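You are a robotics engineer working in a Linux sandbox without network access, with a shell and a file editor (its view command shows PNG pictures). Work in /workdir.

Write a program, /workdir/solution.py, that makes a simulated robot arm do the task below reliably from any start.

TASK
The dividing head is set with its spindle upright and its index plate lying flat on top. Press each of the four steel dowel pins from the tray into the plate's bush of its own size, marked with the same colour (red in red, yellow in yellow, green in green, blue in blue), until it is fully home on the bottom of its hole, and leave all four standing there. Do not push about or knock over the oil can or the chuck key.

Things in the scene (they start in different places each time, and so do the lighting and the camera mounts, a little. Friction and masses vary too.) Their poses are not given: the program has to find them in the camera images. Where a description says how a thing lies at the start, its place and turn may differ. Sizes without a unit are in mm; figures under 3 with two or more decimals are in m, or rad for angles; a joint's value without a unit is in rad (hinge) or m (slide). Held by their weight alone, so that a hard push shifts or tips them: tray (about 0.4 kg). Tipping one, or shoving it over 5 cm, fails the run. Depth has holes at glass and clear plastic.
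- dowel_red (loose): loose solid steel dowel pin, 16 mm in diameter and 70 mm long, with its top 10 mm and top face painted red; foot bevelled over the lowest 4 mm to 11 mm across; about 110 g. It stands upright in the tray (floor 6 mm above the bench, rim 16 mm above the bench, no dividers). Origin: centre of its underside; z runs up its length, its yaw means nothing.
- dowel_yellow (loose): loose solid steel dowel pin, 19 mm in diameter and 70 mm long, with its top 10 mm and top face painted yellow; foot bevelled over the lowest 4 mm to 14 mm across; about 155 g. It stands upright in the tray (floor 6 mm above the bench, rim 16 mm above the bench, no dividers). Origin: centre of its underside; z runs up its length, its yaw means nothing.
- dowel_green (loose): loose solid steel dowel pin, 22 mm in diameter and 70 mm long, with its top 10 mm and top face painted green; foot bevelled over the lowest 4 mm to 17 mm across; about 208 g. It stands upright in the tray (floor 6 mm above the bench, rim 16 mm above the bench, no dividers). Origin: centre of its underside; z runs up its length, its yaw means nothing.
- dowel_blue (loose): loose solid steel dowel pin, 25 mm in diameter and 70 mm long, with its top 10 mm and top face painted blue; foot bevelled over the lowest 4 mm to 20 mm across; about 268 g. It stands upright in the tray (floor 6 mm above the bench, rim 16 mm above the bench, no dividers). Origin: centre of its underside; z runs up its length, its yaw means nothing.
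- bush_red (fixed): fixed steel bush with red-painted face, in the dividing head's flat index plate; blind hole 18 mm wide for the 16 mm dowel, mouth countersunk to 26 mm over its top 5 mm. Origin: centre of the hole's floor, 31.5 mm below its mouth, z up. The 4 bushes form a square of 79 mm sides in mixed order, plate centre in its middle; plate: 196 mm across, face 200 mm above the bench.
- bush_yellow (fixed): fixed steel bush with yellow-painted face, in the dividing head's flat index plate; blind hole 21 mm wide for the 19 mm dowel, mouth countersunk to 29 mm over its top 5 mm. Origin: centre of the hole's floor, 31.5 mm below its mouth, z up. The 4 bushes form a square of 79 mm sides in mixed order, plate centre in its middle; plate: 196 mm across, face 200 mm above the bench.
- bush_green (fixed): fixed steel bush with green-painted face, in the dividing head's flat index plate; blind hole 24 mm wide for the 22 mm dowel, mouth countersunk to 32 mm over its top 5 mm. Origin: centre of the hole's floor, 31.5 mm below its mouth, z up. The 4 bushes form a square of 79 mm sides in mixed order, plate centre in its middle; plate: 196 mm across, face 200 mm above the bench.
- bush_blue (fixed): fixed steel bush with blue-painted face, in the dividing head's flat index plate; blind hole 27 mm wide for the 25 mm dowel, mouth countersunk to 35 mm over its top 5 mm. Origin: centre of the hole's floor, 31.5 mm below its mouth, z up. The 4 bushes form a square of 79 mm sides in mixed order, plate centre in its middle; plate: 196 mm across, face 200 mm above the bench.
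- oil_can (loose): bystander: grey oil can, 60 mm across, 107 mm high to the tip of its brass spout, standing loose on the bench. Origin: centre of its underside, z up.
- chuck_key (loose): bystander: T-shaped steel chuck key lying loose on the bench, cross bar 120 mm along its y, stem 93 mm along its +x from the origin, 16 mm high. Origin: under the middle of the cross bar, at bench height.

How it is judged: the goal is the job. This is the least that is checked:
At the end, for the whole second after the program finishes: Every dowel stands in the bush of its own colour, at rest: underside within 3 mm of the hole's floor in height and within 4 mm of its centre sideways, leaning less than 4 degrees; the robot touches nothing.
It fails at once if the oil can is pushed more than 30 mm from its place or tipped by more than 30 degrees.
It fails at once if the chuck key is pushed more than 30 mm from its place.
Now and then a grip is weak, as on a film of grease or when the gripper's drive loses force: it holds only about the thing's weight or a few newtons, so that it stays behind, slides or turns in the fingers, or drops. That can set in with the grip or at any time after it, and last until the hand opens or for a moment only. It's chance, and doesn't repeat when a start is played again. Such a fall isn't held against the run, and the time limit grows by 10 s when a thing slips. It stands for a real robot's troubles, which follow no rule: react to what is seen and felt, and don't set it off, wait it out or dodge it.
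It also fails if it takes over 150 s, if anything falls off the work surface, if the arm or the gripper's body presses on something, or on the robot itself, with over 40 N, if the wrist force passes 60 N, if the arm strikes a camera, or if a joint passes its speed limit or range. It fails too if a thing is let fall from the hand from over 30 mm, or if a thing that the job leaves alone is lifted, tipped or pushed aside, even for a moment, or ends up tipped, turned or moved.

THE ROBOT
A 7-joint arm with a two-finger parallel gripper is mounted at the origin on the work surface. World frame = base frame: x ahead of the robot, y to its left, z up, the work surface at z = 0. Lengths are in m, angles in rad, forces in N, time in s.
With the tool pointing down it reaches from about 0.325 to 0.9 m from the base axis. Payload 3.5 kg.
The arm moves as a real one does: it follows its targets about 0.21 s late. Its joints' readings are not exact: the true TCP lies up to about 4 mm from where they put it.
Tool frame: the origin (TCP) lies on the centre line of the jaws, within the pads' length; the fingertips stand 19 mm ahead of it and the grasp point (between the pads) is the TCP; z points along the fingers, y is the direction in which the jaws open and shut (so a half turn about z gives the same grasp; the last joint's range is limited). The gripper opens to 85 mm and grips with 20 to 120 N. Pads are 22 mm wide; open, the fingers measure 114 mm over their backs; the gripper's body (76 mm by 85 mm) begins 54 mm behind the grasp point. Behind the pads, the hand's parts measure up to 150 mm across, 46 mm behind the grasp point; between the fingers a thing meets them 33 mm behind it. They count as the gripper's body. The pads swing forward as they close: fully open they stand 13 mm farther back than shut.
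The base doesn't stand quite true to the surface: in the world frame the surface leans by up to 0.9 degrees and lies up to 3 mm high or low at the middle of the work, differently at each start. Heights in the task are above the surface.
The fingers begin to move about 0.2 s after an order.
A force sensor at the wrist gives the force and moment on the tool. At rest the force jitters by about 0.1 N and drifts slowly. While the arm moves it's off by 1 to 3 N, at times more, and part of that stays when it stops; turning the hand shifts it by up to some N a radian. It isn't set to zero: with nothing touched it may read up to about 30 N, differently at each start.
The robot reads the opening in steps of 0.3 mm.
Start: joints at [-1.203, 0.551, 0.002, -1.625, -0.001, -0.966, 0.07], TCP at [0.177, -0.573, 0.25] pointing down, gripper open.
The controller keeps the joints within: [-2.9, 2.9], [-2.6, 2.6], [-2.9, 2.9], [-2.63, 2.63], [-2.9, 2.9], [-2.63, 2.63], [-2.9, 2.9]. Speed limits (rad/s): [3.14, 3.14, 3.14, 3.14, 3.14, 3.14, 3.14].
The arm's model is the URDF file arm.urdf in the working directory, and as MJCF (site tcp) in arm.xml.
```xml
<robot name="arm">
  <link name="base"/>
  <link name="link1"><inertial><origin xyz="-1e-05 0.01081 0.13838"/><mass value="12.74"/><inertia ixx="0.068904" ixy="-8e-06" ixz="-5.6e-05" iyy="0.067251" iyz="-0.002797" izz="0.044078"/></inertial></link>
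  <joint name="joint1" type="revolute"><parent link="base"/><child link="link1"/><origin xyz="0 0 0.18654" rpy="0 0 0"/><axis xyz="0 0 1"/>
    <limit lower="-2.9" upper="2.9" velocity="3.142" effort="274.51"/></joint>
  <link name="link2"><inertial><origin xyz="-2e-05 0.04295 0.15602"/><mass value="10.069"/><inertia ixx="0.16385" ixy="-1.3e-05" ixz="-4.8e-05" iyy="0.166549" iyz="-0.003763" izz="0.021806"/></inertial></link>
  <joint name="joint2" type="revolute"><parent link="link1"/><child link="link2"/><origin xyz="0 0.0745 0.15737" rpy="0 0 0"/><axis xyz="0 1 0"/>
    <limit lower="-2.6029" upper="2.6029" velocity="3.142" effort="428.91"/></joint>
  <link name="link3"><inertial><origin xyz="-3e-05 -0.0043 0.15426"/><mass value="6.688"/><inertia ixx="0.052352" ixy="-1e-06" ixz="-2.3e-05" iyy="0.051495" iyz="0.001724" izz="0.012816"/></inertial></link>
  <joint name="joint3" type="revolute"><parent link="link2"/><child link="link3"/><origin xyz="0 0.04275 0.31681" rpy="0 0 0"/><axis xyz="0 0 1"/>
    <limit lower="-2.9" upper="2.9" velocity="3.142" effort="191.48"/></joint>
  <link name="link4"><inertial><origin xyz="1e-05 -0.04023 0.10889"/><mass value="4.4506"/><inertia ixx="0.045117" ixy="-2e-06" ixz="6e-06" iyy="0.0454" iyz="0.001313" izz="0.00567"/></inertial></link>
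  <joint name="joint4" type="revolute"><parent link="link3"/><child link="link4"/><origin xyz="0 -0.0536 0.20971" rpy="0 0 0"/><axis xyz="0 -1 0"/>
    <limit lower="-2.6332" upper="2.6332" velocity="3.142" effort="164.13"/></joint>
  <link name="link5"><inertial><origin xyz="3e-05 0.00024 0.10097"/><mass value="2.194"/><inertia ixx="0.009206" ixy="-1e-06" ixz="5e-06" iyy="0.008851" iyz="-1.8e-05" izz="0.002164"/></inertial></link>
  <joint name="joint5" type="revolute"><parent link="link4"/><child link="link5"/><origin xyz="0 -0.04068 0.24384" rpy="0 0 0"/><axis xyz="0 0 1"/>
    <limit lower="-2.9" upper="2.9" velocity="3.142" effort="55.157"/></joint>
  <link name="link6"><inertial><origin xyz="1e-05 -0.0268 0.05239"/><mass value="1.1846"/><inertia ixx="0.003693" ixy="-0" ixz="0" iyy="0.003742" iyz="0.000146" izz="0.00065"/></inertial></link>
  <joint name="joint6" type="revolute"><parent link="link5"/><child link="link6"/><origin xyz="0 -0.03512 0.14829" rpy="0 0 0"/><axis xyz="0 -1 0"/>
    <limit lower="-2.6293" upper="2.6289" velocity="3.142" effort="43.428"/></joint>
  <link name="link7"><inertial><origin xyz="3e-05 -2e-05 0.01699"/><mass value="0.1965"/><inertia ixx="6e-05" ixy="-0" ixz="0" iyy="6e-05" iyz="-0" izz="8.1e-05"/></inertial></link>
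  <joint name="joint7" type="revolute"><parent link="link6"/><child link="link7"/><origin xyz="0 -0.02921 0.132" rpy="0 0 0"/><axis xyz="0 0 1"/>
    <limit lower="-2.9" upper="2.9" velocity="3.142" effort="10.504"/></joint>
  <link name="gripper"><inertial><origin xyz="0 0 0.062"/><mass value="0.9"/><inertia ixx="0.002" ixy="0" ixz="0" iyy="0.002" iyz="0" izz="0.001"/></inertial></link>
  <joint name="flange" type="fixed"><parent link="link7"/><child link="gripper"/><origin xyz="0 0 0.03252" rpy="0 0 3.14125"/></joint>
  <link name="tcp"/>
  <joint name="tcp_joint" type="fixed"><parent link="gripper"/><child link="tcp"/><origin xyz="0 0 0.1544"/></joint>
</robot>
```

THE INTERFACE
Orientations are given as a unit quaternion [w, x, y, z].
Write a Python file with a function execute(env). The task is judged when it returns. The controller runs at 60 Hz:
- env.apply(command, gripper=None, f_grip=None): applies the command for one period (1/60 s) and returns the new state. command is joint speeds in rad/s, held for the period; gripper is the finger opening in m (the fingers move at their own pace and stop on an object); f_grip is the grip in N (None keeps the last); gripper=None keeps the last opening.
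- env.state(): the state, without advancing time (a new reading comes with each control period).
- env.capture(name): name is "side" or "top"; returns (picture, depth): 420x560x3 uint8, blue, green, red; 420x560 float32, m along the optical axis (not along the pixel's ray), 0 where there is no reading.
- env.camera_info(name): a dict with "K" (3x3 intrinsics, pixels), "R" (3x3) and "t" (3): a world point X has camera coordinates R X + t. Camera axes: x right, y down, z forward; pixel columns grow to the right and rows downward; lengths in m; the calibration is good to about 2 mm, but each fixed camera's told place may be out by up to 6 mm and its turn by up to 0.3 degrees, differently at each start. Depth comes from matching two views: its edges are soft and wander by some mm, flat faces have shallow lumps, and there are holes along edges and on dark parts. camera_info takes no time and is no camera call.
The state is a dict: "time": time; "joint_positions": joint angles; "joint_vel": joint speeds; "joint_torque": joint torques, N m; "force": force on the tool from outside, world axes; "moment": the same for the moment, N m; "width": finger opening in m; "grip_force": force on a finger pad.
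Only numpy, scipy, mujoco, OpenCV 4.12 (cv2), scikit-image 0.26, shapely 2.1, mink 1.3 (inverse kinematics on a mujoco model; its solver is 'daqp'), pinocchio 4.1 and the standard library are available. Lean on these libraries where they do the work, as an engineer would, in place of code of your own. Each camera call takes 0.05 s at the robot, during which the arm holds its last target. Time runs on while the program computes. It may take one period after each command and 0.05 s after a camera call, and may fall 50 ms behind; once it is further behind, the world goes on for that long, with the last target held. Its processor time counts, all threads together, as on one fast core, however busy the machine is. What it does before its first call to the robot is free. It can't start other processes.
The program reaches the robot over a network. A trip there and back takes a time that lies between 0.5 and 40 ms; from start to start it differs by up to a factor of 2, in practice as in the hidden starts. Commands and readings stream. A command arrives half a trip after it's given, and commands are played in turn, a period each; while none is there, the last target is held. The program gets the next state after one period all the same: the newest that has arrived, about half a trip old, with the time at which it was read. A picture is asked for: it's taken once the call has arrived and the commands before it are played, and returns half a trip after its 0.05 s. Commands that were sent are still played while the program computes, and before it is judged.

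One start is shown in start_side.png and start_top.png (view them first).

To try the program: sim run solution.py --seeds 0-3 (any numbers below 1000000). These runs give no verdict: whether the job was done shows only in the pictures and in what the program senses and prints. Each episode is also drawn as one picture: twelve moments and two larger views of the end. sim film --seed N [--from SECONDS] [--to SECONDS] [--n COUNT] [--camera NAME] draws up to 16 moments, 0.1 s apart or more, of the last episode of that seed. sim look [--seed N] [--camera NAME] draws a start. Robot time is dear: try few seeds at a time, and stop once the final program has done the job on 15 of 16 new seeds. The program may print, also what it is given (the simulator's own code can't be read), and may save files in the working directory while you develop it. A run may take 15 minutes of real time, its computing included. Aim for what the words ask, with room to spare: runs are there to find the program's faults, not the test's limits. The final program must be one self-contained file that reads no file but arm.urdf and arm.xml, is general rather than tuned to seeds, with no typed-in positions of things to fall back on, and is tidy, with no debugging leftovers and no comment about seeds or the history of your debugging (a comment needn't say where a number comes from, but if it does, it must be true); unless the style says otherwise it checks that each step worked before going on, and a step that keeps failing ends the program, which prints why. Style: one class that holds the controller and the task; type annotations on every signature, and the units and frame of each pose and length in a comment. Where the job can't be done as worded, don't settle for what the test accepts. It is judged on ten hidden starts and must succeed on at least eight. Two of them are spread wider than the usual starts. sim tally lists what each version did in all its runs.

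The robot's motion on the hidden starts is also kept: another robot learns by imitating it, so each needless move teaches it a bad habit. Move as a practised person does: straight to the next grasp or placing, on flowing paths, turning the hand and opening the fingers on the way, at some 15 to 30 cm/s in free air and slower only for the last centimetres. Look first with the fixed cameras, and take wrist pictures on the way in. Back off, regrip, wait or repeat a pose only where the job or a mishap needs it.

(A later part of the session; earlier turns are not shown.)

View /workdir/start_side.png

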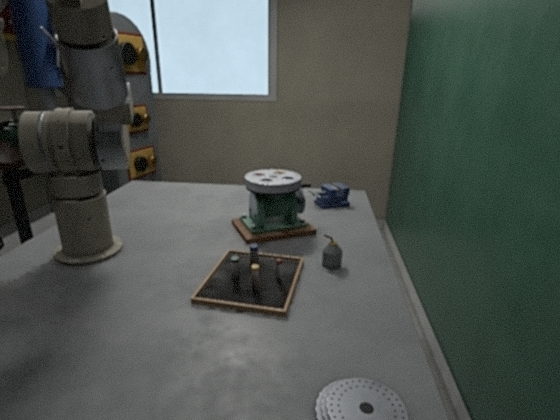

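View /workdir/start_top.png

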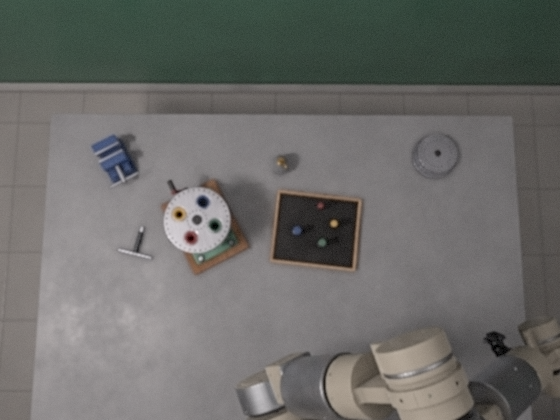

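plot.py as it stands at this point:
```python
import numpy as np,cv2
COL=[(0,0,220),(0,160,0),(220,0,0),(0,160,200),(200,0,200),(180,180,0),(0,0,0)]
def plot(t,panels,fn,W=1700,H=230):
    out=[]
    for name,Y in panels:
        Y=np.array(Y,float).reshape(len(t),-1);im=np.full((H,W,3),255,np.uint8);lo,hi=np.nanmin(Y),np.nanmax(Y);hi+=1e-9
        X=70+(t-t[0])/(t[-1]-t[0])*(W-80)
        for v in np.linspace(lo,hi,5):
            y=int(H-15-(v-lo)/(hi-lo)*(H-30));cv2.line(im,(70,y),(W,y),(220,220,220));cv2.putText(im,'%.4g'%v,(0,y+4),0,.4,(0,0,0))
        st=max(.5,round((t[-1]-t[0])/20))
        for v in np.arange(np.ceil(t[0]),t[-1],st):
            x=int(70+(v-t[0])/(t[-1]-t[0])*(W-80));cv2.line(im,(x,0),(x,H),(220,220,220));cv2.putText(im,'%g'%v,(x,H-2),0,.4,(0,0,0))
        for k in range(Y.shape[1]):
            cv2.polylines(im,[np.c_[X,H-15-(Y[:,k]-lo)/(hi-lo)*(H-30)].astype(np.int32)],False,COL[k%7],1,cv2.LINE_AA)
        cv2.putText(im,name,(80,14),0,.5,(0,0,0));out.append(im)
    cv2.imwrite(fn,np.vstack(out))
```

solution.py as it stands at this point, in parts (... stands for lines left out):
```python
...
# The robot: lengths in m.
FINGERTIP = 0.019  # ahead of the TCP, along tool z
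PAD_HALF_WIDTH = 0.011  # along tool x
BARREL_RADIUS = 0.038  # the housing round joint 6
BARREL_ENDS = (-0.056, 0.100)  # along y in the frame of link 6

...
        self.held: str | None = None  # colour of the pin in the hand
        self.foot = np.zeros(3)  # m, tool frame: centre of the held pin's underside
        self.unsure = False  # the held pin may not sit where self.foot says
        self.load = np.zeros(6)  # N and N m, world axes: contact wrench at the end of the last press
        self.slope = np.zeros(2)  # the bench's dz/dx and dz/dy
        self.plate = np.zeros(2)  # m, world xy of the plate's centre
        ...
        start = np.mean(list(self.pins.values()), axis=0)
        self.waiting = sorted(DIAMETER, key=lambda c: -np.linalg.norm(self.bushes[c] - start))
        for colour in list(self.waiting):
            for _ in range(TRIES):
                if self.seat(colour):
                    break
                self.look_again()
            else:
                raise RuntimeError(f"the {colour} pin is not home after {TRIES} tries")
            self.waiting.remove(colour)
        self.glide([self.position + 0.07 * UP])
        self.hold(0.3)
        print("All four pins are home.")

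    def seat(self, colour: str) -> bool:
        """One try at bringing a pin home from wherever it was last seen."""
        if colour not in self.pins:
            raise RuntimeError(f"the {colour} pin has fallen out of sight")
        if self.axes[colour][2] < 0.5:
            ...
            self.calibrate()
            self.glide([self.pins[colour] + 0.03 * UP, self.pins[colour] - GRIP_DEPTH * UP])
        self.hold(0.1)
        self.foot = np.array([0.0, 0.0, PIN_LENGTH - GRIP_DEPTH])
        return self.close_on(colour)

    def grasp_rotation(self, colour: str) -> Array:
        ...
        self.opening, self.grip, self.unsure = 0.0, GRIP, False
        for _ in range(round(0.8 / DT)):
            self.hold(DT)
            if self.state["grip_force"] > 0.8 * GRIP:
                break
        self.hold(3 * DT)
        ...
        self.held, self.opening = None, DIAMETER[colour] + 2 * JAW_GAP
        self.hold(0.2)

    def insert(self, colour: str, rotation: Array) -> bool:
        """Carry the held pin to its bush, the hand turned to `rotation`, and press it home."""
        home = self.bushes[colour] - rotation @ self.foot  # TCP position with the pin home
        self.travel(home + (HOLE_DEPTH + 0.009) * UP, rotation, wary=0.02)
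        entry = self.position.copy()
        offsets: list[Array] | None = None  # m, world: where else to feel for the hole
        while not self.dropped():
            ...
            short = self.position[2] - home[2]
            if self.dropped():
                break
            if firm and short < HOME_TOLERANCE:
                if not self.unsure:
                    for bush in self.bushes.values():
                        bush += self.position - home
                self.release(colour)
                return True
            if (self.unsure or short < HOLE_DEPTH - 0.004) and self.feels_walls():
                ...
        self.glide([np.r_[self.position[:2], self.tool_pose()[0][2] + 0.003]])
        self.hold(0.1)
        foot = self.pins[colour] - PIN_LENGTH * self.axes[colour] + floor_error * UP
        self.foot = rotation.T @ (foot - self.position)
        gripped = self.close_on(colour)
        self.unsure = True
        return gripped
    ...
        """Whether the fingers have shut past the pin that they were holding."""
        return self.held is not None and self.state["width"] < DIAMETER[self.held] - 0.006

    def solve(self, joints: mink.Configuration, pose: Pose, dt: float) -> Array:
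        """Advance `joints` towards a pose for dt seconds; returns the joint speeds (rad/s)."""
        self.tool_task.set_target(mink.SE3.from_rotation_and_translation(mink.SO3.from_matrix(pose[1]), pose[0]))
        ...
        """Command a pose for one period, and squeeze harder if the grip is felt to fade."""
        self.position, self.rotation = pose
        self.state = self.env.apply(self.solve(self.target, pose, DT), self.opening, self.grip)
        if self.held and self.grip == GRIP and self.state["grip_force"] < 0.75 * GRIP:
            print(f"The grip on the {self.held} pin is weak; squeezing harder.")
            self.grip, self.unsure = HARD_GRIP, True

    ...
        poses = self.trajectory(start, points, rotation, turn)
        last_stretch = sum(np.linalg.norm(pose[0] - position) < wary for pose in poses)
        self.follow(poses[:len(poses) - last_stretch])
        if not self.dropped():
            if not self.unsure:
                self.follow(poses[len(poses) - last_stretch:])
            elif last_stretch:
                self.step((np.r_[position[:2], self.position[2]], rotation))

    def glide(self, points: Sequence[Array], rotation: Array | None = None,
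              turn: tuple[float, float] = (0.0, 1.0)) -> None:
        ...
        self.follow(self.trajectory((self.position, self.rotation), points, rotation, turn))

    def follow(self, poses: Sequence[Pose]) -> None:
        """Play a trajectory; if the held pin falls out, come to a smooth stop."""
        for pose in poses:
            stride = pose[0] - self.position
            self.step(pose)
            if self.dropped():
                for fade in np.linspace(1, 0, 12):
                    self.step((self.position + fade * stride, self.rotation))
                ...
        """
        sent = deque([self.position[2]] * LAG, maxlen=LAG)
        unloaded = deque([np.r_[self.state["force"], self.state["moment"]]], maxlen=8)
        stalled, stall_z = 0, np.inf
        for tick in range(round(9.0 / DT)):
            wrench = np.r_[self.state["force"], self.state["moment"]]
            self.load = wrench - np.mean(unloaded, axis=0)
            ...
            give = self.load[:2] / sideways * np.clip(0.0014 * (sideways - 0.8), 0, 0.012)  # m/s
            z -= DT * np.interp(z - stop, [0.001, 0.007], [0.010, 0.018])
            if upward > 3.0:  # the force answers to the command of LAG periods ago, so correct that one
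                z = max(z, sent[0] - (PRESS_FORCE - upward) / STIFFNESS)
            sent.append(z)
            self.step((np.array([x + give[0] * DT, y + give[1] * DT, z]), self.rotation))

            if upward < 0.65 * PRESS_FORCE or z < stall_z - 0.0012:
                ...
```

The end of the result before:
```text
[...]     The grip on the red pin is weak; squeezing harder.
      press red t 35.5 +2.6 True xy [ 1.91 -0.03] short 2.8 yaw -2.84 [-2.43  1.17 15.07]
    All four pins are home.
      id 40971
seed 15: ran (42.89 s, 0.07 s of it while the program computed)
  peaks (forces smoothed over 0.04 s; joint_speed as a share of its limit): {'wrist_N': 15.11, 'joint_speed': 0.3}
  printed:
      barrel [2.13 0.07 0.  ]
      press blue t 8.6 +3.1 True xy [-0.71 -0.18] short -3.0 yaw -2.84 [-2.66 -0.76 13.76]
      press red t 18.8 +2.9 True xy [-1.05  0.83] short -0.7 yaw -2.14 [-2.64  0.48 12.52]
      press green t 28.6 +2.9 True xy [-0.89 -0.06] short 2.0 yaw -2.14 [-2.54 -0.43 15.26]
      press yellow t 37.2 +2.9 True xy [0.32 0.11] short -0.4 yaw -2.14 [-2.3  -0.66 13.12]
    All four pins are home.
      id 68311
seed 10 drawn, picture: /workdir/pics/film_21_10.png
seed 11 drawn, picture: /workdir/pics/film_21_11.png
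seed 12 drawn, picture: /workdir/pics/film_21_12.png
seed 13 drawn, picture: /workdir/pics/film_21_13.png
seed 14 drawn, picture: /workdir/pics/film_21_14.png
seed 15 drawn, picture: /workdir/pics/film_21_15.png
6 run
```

```bash
cd /workdir; cat > p3.py <<'E'
import pickle,numpy as np,sys,cv2
from plot import plot
ims=[]
for k in range(1,len(sys.argv),3):
  L=pickle.load(open(f'data/r{sys.argv[k]}.pkl','rb'))['log'];L=[l for l in L if float(sys.argv[k+1])<l['time']<float(sys.argv[k+2])];A=lambda k:np.array([l[k] for l in L]);t=A('time')
  plot(t,[('z',np.c_[A('p')[:,2],A('pc')[:,2]]*1e3),('F',A('force')-A('force')[0]),('w,g',np.c_[A('width')*1e3,A('grip_force')])],'pics/b.png',H=165);ims.append(cv2.imread('pics/b.png'))
cv2.imwrite('pics/b.png',np.vstack(ims))
E
python p3.py 33780 32 41.5 76915 13 21 70503 25.5 31
```

View /workdir/pics/b.png

View /workdir/pics/film_21_11.png

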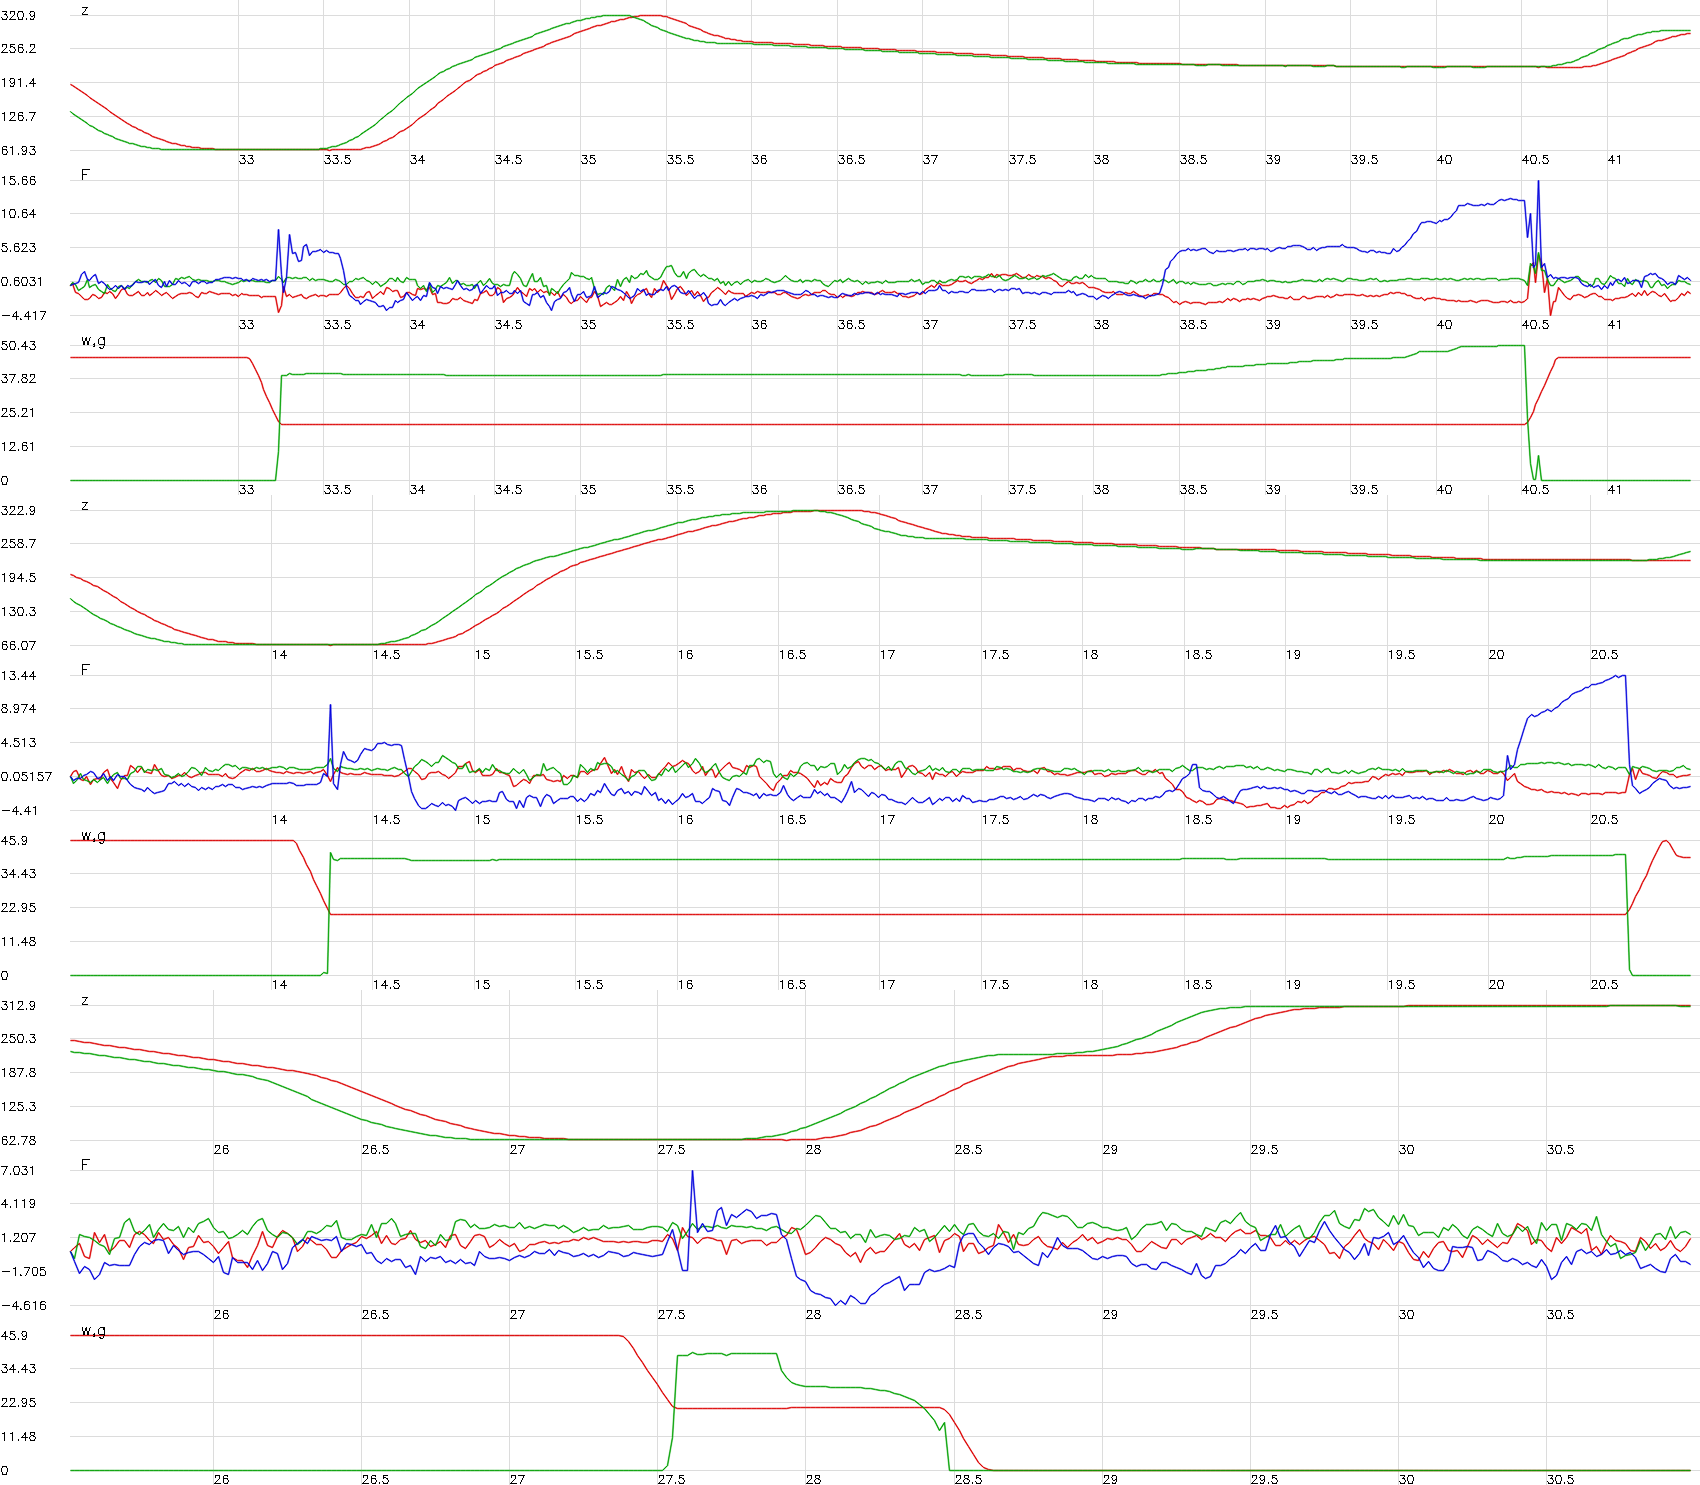

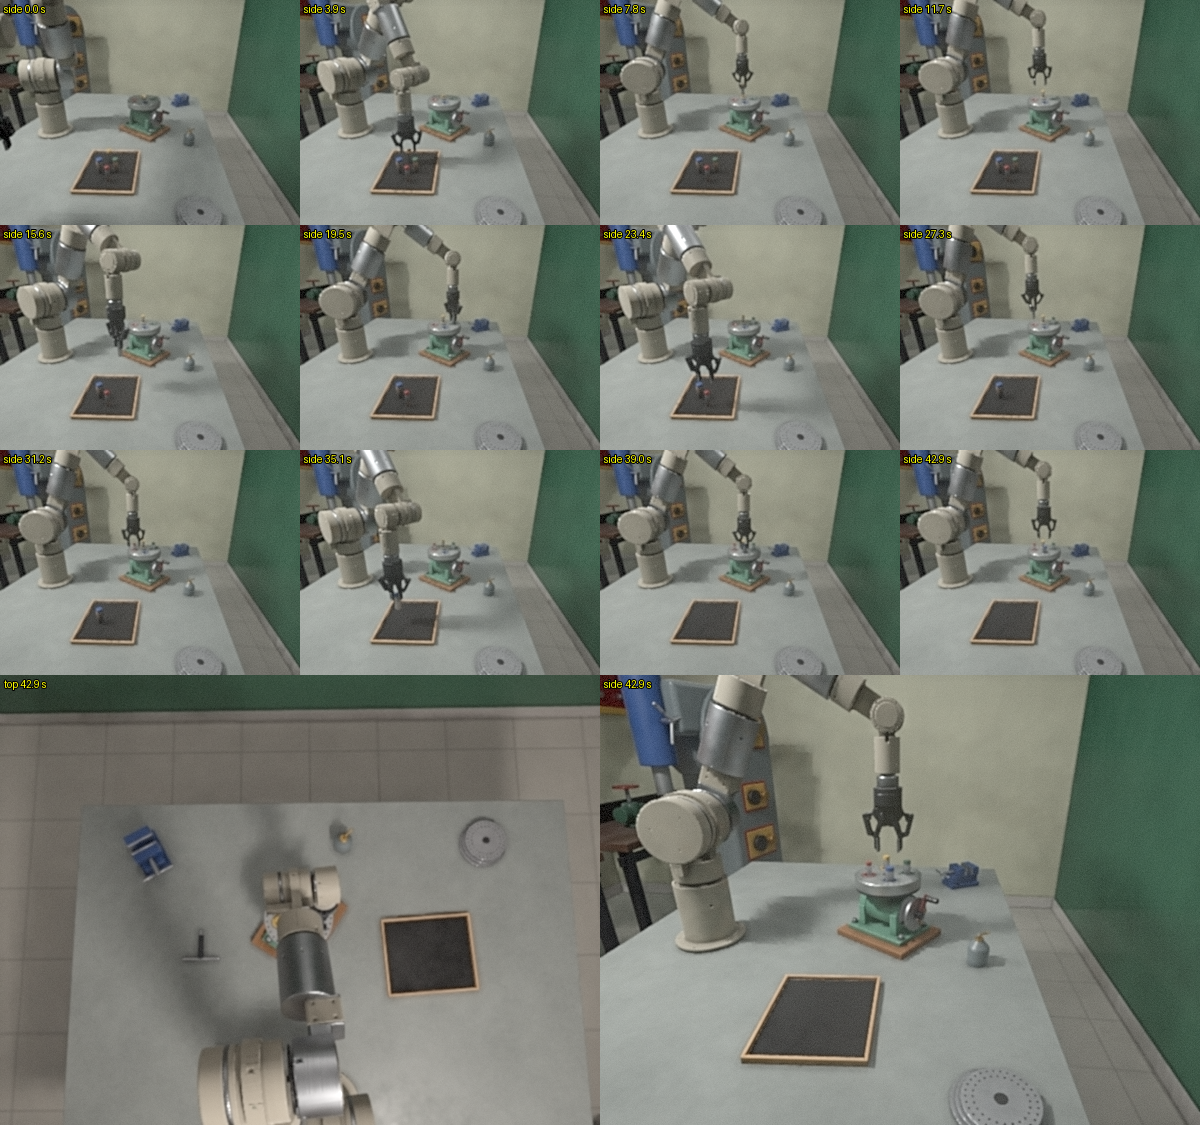

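```bash
cd /workdir; python - <<'E'
import pickle,glob,numpy as np
for f in glob.glob('data/r*.pkl'):
    L=pickle.load(open(f,'rb'))['log']
    if 'held' in L[0]: print(f,[round(min([l['grip_force'] for l in L if l['held']==c]),1) for c in ('red','yellow','green','blue')])
s=open('solution.py').read()
def rep(a,b):
    global s
    assert s.count(a)==1,a
    s=s.replace(a,b)
rep('''        self.load = np.zeros(6)''','''        self.stood_at: Array | None = None  # m, world: TCP position at which an upright pin was gripped
        self.dragged = 0.0  # m, how far the last press went on against a load
        self.load = np.zeros(6)''')
rep('''        self.foot = np.array([0.0, 0.0, PIN_LENGTH - GRIP_DEPTH])
''','''        self.foot, self.stood_at = np.array([0.0, 0.0, PIN_LENGTH - GRIP_DEPTH]), self.position.copy()
''')
rep('''        self.foot = rotation.T @ (foot - self.position)
''','''        self.foot, self.stood_at = rotation.T @ (foot - self.position), None
''')
rep('''    def insert(self''','''    def regrip(self, colour: str) -> bool:
        """Stand a weakly held pin back where it has just been lifted from, and grip it anew."""
        place, self.stood_at = self.stood_at, None
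        if self.position[2] > place[2] + 0.025:
            self.glide([place + 0.025 * UP])
        self.press(place[2], reach=0.001)
        if self.dropped():
            print(f"The {colour} pin slipped out of the fingers.")
            return False
        self.release(colour)
        self.glide([place])
        self.stood_at = place
        return self.close_on(colour)

    def insert(self''')
rep('''        self.travel(home + (HOLE_DEPTH + 0.009) * UP, rotation, wary=0.02)
''','''        for _ in range(TRIES):
            self.travel(home + (HOLE_DEPTH + 0.009) * UP, rotation, wary=0.02)
            if not self.faltered():
                break
            if not self.regrip(colour):
                return False
        else:
            raise RuntimeError(f"the grip on the {colour} pin stays weak")
        self.stood_at = None
        return self.press_home(colour, home)

    def press_home(self, colour: str, home: Array) -> bool:
        """Press the held pin down to the TCP position `home`, feeling for the hole if it stops short."""
''')
rep('''            if firm and short < HOME_TOLERANCE:
                if not self.unsure:
                    for bush in self.bushes.values():
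                        bush += self.position - home
''','''            self.unsure |= self.dragged > 0.004
            if firm and short < HOME_TOLERANCE and self.dragged < 0.012:
                if not self.unsure:  # what was felt here corrects all four bushes
                    weight = 1 / (1 + len(DIAMETER) - len(self.waiting))
                    for bush in self.bushes.values():
                        bush += weight * (self.position - home)
''')
rep('''    def solve(self''','''    def faltered(self) -> bool:
        """Whether the grip has turned weak while the pin is still close above the place where it stood."""
        return (self.held is not None and self.unsure and self.stood_at is not None
                and np.linalg.norm(self.position - self.stood_at) < 0.06)

    def solve(self''')
rep('''        for pose in poses:
            stride''','''        for pose in poses:
            if self.faltered():
                return
            stride''')
rep('"""Play a trajectory; if the held pin falls out, come to a smooth stop."""','"""Play a trajectory; break off if the grip falters at the lift or the pin falls out."""')
rep('''        if not self.dropped():
            if not self.unsure:
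                self.follow(poses[len(poses) - last_stretch:])
            elif last_stretch:
                self.step((np.r_[position[:2], self.position[2]], rotation))
''','''        if not (self.unsure or self.dropped()):
            self.follow(poses[len(poses) - last_stretch:])
''')
rep("        stalled, stall_z = 0, np.inf\n","        stalled, stall_z, self.dragged = 0, np.inf, 0.0\n")
rep('''/ STIFFNESS)
''','''/ STIFFNESS)
                self.dragged += self.position[2] - z
''')
rep('> 0.8 * GRIP:','> 0.92 * GRIP:');rep('< 0.75 * GRIP:','< 0.87 * GRIP:')
rep("weak; squeezing harder.","weak.")
rep("BARREL_RADIUS = 0.038","BARREL_RADIUS = 0.0375")
open('solution.py','w').write(s)
E
cat > faults1.py <<'E'

class F(Dev):
    done=set();n=0;was=None
    def step(s,pose):
        s.n=s.n+1 if s.held else 0
        k=4-len(s.waiting)
        if s.held and k not in s.done:
            T={0:55,2:80,3:100}.get(k)
            if s.n==T: s.opening=DIAMETER[s.held]+.004;s.done.add(k);s.cut=12;print('  DROP',s.held)
            if k==1 and s.n==16: s.unsure=True;s.grip=HARD_GRIP;s.done.add(k);print('  FAKE WEAK')
        if getattr(s,'cut',0):
            s.cut-=1
            if not s.cut:s.opening=0
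        super().step(pose)
K=F
E
cat solution.py devtail.py faults1.py > dev.py; sim run dev.py --seeds 20-22
```

```text
data/r51965.pkl [38.9, 7.0, 40.0, 39.2]
data/r76915.pkl [38.9, 39.2, 39.1, 39.1]
data/r33780.pkl [38.9, 39.1, 39.2, 39.3]
data/r70503.pkl [38.9, 39.0, 0.0, 39.3]
data/r68311.pkl [38.9, 39.0, 39.1, 39.3]
data/r40971.pkl [8.7, 39.0, 39.3, 40.0]
seed 20: ran (151.56 s, 0.47 s of it while the program computed)
  peaks (forces smoothed over 0.04 s; joint_speed as a share of its limit): {'wrist_N': 21.84, 'joint_speed': 0.63}
  printed:
      barrel [ -1.62 -12.56   0.  ]
      DROP blue
    The grip on the blue pin is weak.
    The blue pin slipped out of the fingers.
      look 10.1 {'blue': (array([458.97, -36.6 ,  12.33]), array([-0.47, -0.88,  0.  ])), 'green': (array([ 424.52, -225.14,   77.94]), array([0., 0., 1.])), 'yellow': (array([ 513.57, -314.24,   79.57]), array([0., 0., 1.])), 'red': (array([ 477.92, -225.52,   78.28]), array([0., 0., 1.]))}
      lying 10.1 blue 45.0
      press None t 14.7 +2.5 True xy [-1.02 -1.1 ] short -4.1 yaw 2.65 [-2.64 -2.38 12.75]
      press blue t 21.3 +3.0 True xy [-0.37  1.38] short 26.8 yaw 2.65 [-0.61  1.54 14.07]
      walls False
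    The blue pin stopped 27 mm short; feeling for the hole.
      press blue t 26.8 +3.3 True xy [-1.69 -1.5 ] short -2.5 yaw 2.65 [-0.1   4.22 12.76]
      FAKE WEAK
      press green t 35.3 +0.6 False xy [ 0.04 -0.04] short -1.0 yaw 2.30 [ 0.32 -0.08 -8.6 ]
      press green t 40.2 +4.3 False xy [ 2.35 -2.75] short -6.0 yaw 2.30 [ 0.17 -0.07  6.24]
      walls True
      press None t 48.3 +2.7 True xy [-0.12  0.06] short -0.6 yaw 2.30 [-1.32  0.47 12.98]
      DROP yellow
    The grip on the yellow pin is weak.
    The yellow pin slipped out of the fingers.
      look 60.8 {'yellow': (array([532.97, -28.1 ,   9.78]), array([0.03, 1.  , 0.  ])), 'red': (array([ 477.83, -225.42,   78.28]), array([0., 0., 1.]))}
      lying 60.8 yellow 0.0
      press None t 64.6 +2.3 True xy [-0.89  0.69] short -1.0 yaw 3.11 [-3.23  2.03 17.  ]
      press yellow t 70.8 +1.3 True xy [-0.03  0.82] short -0.5 yaw 1.57 [-0.32  3.52 18.81]
      look 76.2 {'yellow': (array([ 357.44, -418.31,   13.3 ]), array([ 1.  , -0.03,  0.  ])), 'red': (array([ 477.91, -225.41,   78.28]), array([0., 0., 1.]))}
      lying 76.2 yellow 45.0
      press None t 79.8 +2.8 True xy [1.29 0.95] short -6.5 yaw -1.61 [ 2.96  3.29 11.91]
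      press yellow t 87.7 +5.2 True xy [ 0.4  -8.87] short 0.7 yaw -1.95 [-4.93  0.21 12.52]
      DROP red
    The grip on the red pin is weak.
    The red pin slipped out of the fingers.
      look 104.0 {'red': (array([521.88, 164.91,   5.87]), array([0.1 , 0.99, 0.  ]))}
      lying 104.0 red 0.0
      press None t 108.8 +2.2 True xy [-1.12  0.6 ] short -0.0 yaw 3.04 [-4.19  1.87 17.04]
      press red t 116.3 +1.3 True xy [-0.25  0.89] short -0.1 yaw 1.57 [-0.88  3.57 17.03]
      look 121.6 {'red': (array([ 370.62, -419.14,   11.89]), array([1., 0., 0.]))}
      lying 121.6 red 45.0
      press None t 125.4 +2.7 True xy [1.17 1.04] short -6.1 yaw -1.57 [ 2.46  3.24 11.93]
    The grip on the red pin is weak.
    The red pin slipped out of the fingers.
      look 133.3 {'red': (array([ 373.9 , -415.94,   11.87]), array([1., 0., 0.]))}
      lying 133.3 red 45.0
      press None t 137.0 +2.7 True xy [1.04 1.23] short -6.2 yaw -1.57 [ 2.41  3.28 11.72]
      press red t 144.6 +3.9 True xy [-1.19 -3.4 ] short 0.1 yaw -0.52 [-2.32 -3.27 12.47]
    All four pins are home.
      id 37469
seed 21: ran (142.84 s, 0.62 s of it while the program computed)
  peaks (forces smoothed over 0.04 s; joint_speed as a share of its limit): {'wrist_N': 22.09, 'joint_speed': 0.61}
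  printed:
      barrel [4.14 1.41 0.  ]
      DROP green
    The grip on the green pin is weak.
    The green pin slipped out of the fingers.
      look 9.5 {'green': (array([ 455.92, -156.74,   13.84]), array([-0.24, -0.97,  0.  ])), 'blue': (array([ 379.41, -339.96,   81.64]), array([0., 0., 1.])), 'red': (array([ 378.99, -216.84,   80.81]), array([0., 0., 1.])), 'yellow': (array([ 362.74, -268.77,   81.47]), array([0., 0., 1.]))}
      lying 9.5 green 45.0
      press None t 14.6 +2.4 True xy [-0.32 -0.83] short -2.5 yaw -0.24 [-1.29 -2.66 13.45]
      press green t 21.1 +2.8 True xy [-0.41  1.3 ] short 29.8 yaw -0.24 [ 0.42  0.94 14.36]
      walls False
    The green pin stopped 30 mm short; feeling for the hole.
      press green t 26.4 +3.8 True xy [-7.77  0.71] short -1.5 yaw -0.24 [-1.64  5.5  13.44]
      FAKE WEAK
      press blue t 35.3 +0.8 False xy [0.01 0.03] short -1.0 yaw -0.33 [-0.48 -0.19 -9.77]
      press blue t 40.2 +3.1 True xy [-4.82 -0.26] short -0.7 yaw -0.33 [-3.18 -0.04 15.4 ]
      DROP red
    The grip on the red pin is weak.
    The red pin slipped out of the fingers.
      look 53.2 {'red': (array([315.67,   1.86,  12.55]), array([-0.44,  0.9 ,  0.  ])), 'yellow': (array([ 362.73, -268.73,   81.47]), array([0., 0., 1.]))}
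      lying 53.2 red -20.0
      press None t 57.7 +2.3 True xy [ 0.39 -0.34] short -1.0 yaw -2.69 [ 1.84 -1.63 20.46]
      press red t 65.8 +1.1 True xy [-1.1  -0.05] short 2.3 yaw 2.18 [-4.59  0.01 22.62]
      look 71.5 {'red': (array([ 498.89, -119.05,    9.91]), array([0.81, 0.59, 0.  ])), 'yellow': (array([ 362.73, -268.73,   81.47]), array([0., 0., 1.]))}
      lying 71.5 red 0.0
      press None t 75.0 +2.1 True xy [-0.29  0.93] short 1.2 yaw 2.20 [-1.    2.92 21.45]
    The grip on the red pin is weak.
      press red t 79.8 +0.8 True xy [0.25 1.39] short 6.0 yaw 2.18 [ 0.35  3.42 17.98]
      look 84.4 {'red': (array([ 498.95, -119.22,    9.91]), array([0.83, 0.56, 0.  ])), 'yellow': (array([ 362.76, -268.79,   81.47]), array([0., 0., 1.]))}
      lying 84.4 red 45.0
      press None t 88.7 +2.3 True xy [0.36 1.44] short -2.1 yaw -0.98 [ 1.07  4.61 12.69]
      press red t 95.3 +3.7 True xy [-1.52 -1.63] short 4.7 yaw -0.63 [-1.81 -1.15 16.17]
      DROP yellow
    The grip on the yellow pin is weak.
    The yellow pin slipped out of the fingers.
      look 109.5 {'yellow': (array([397.09, -88.47,  12.97]), array([-0.59, -0.81,  0.  ]))}
      lying 109.5 yellow 45.0
      press None t 113.9 +2.3 True xy [-0.88 -1.59] short -2.3 yaw 2.51 [-2.57 -3.7  13.65]
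    The grip on the yellow pin is weak.
    The yellow pin slipped out of the fingers.
      look 122.2 {'yellow': (array([397.09, -88.47,  12.97]), array([-0.59, -0.81,  0.  ]))}
      lying 122.2 yellow 45.0
      press None t 126.7 +2.3 True xy [-1.07 -1.45] short -2.3 yaw 2.51 [-2.86 -3.34 13.48]
      press yellow t 135.8 +4.1 True xy [ 0.13 -1.79] short -0.4 yaw -0.98 [-3.31 -1.64 14.12]
    All four pins are home.
      id 59750
seed 22: ran (139.89 s, 0.51 s of it while the program computed)
  peaks (forces smoothed over 0.04 s; joint_speed as a share of its limit): {'wrist_N': 18.17, 'joint_speed': 0.62}
  printed:
      barrel [ 0.21 -5.64  0.  ]
      DROP red
    The grip on the red pin is weak.
    The red pin slipped out of the fingers.
      look 11.0 {'red': (array([600.1 , -19.86,   7.73]), array([0.03, 1.  , 0.  ])), 'blue': (array([ 563.49, -242.54,   76.72]), array([0., 0., 1.])), 'yellow': (array([ 481.43, -219.81,   77.24]), array([0., 0., 1.])), 'green': (array([ 525.28, -153.18,   76.71]), array([0., 0., 1.]))}
      lying 11.0 red 0.0
      press None t 15.0 +2.6 True xy [-0.78  0.68] short -2.3 yaw 3.11 [-1.75  0.87 16.14]
    The grip on the red pin is weak.
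      press red t 21.7 +1.1 True xy [-0.82  0.77] short 3.2 yaw 1.57 [-2.2   1.53 15.3 ]
      look 26.9 {'red': (array([ 359.8 , -418.87,   10.82]), array([ 1.  , -0.03,  0.  ])), 'blue': (array([ 563.49, -242.48,   76.72]), array([0., 0., 1.])), 'yellow': (array([ 481.5 , -219.79,   77.24]), array([0., 0., 1.])), 'green': (array([ 525.1 , -153.24,   76.71]), array([0., 0., 1.]))}
      lying 26.9 red 45.0
      press None t 30.7 +2.7 True xy [1.15 1.08] short -6.1 yaw -1.61 [ 2.72  3.08 12.16]
      press red t 38.6 +4.5 False xy [ 1.56 -6.17] short -6.1 yaw -1.95 [-0.33  0.51  1.45]
      walls True
      press None t 48.1 +3.3 True xy [-0.29  0.12] short -4.8 yaw -1.95 [-1.36  0.35 12.65]
      FAKE WEAK
      press blue t 55.3 +0.8 False xy [0.05 0.1 ] short -1.0 yaw -1.95 [ 0.39  0.47 -9.04]
      press blue t 60.1 +3.6 True xy [-5.42 -3.17] short -2.3 yaw -1.95 [-3.32 -0.01 14.26]
      DROP yellow
    The grip on the yellow pin is weak.
    The yellow pin slipped out of the fingers.
      look 73.6 {'yellow': (array([555.56,  49.76,   9.32]), array([0.28, 0.96, 0.  ])), 'green': (array([ 525.25, -153.19,   76.71]), array([0., 0., 1.]))}
      lying 73.6 yellow 0.0
      press None t 78.3 +2.5 True xy [-0.51  0.52] short -3.3 yaw 2.86 [-2.3   2.24 16.9 ]
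    The grip on the yellow pin is weak.
      press yellow t 85.8 +1.2 True xy [0.49 1.17] short 2.9 yaw 1.57 [ 1.53  2.78 15.82]
      look 91.1 {'yellow': (array([ 359.86, -416.58,   12.32]), array([1.  , 0.03, 0.  ])), 'green': (array([ 525.45, -153.05,   76.71]), array([0., 0., 1.]))}
      lying 91.1 yellow 45.0
      press None t 94.9 +2.7 True xy [1.28 1.31] short -6.3 yaw -1.54 [ 2.99  3.96 12.22]
      press yellow t 102.5 +4.6 True xy [3.67 0.33] short -2.8 yaw -0.84 [-3.93 -2.01 12.04]
      DROP green
    The grip on the green pin is weak.
      press green t 113.4 +0.1 False xy [-0.01 -0.01] short 60.4 yaw -0.84 [-0.72 -0.98  0.05]
    The green pin slipped out of the fingers.
      look 117.6 {'green': (array([587.09,   0.77,  10.74]), array([ 0.17, -0.98,  0.  ]))}
      lying 117.6 green 45.0
      press None t 123.1 +2.7 True xy [-0.06 -0.58] short -5.9 yaw 0.17 [-0.27 -2.47 12.91]
      press green t 132.7 +4.2 True xy [-1.3   1.14] short -3.0 yaw -2.62 [ 0.59 -2.38 13.2 ]
    All four pins are home.
      id 78301
seed 20 drawn, picture: /workdir/pics/film_24_20.png
seed 21 drawn, picture: /workdir/pics/film_24_21.png
seed 22 drawn, picture: /workdir/pics/film_24_22.png
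3 run
```

View /workdir/pics/film_24_22.png

```bash
cd /workdir; python p3.py 37469 34 45 78301 54 64 78301 14 23
```

View /workdir/pics/b.png

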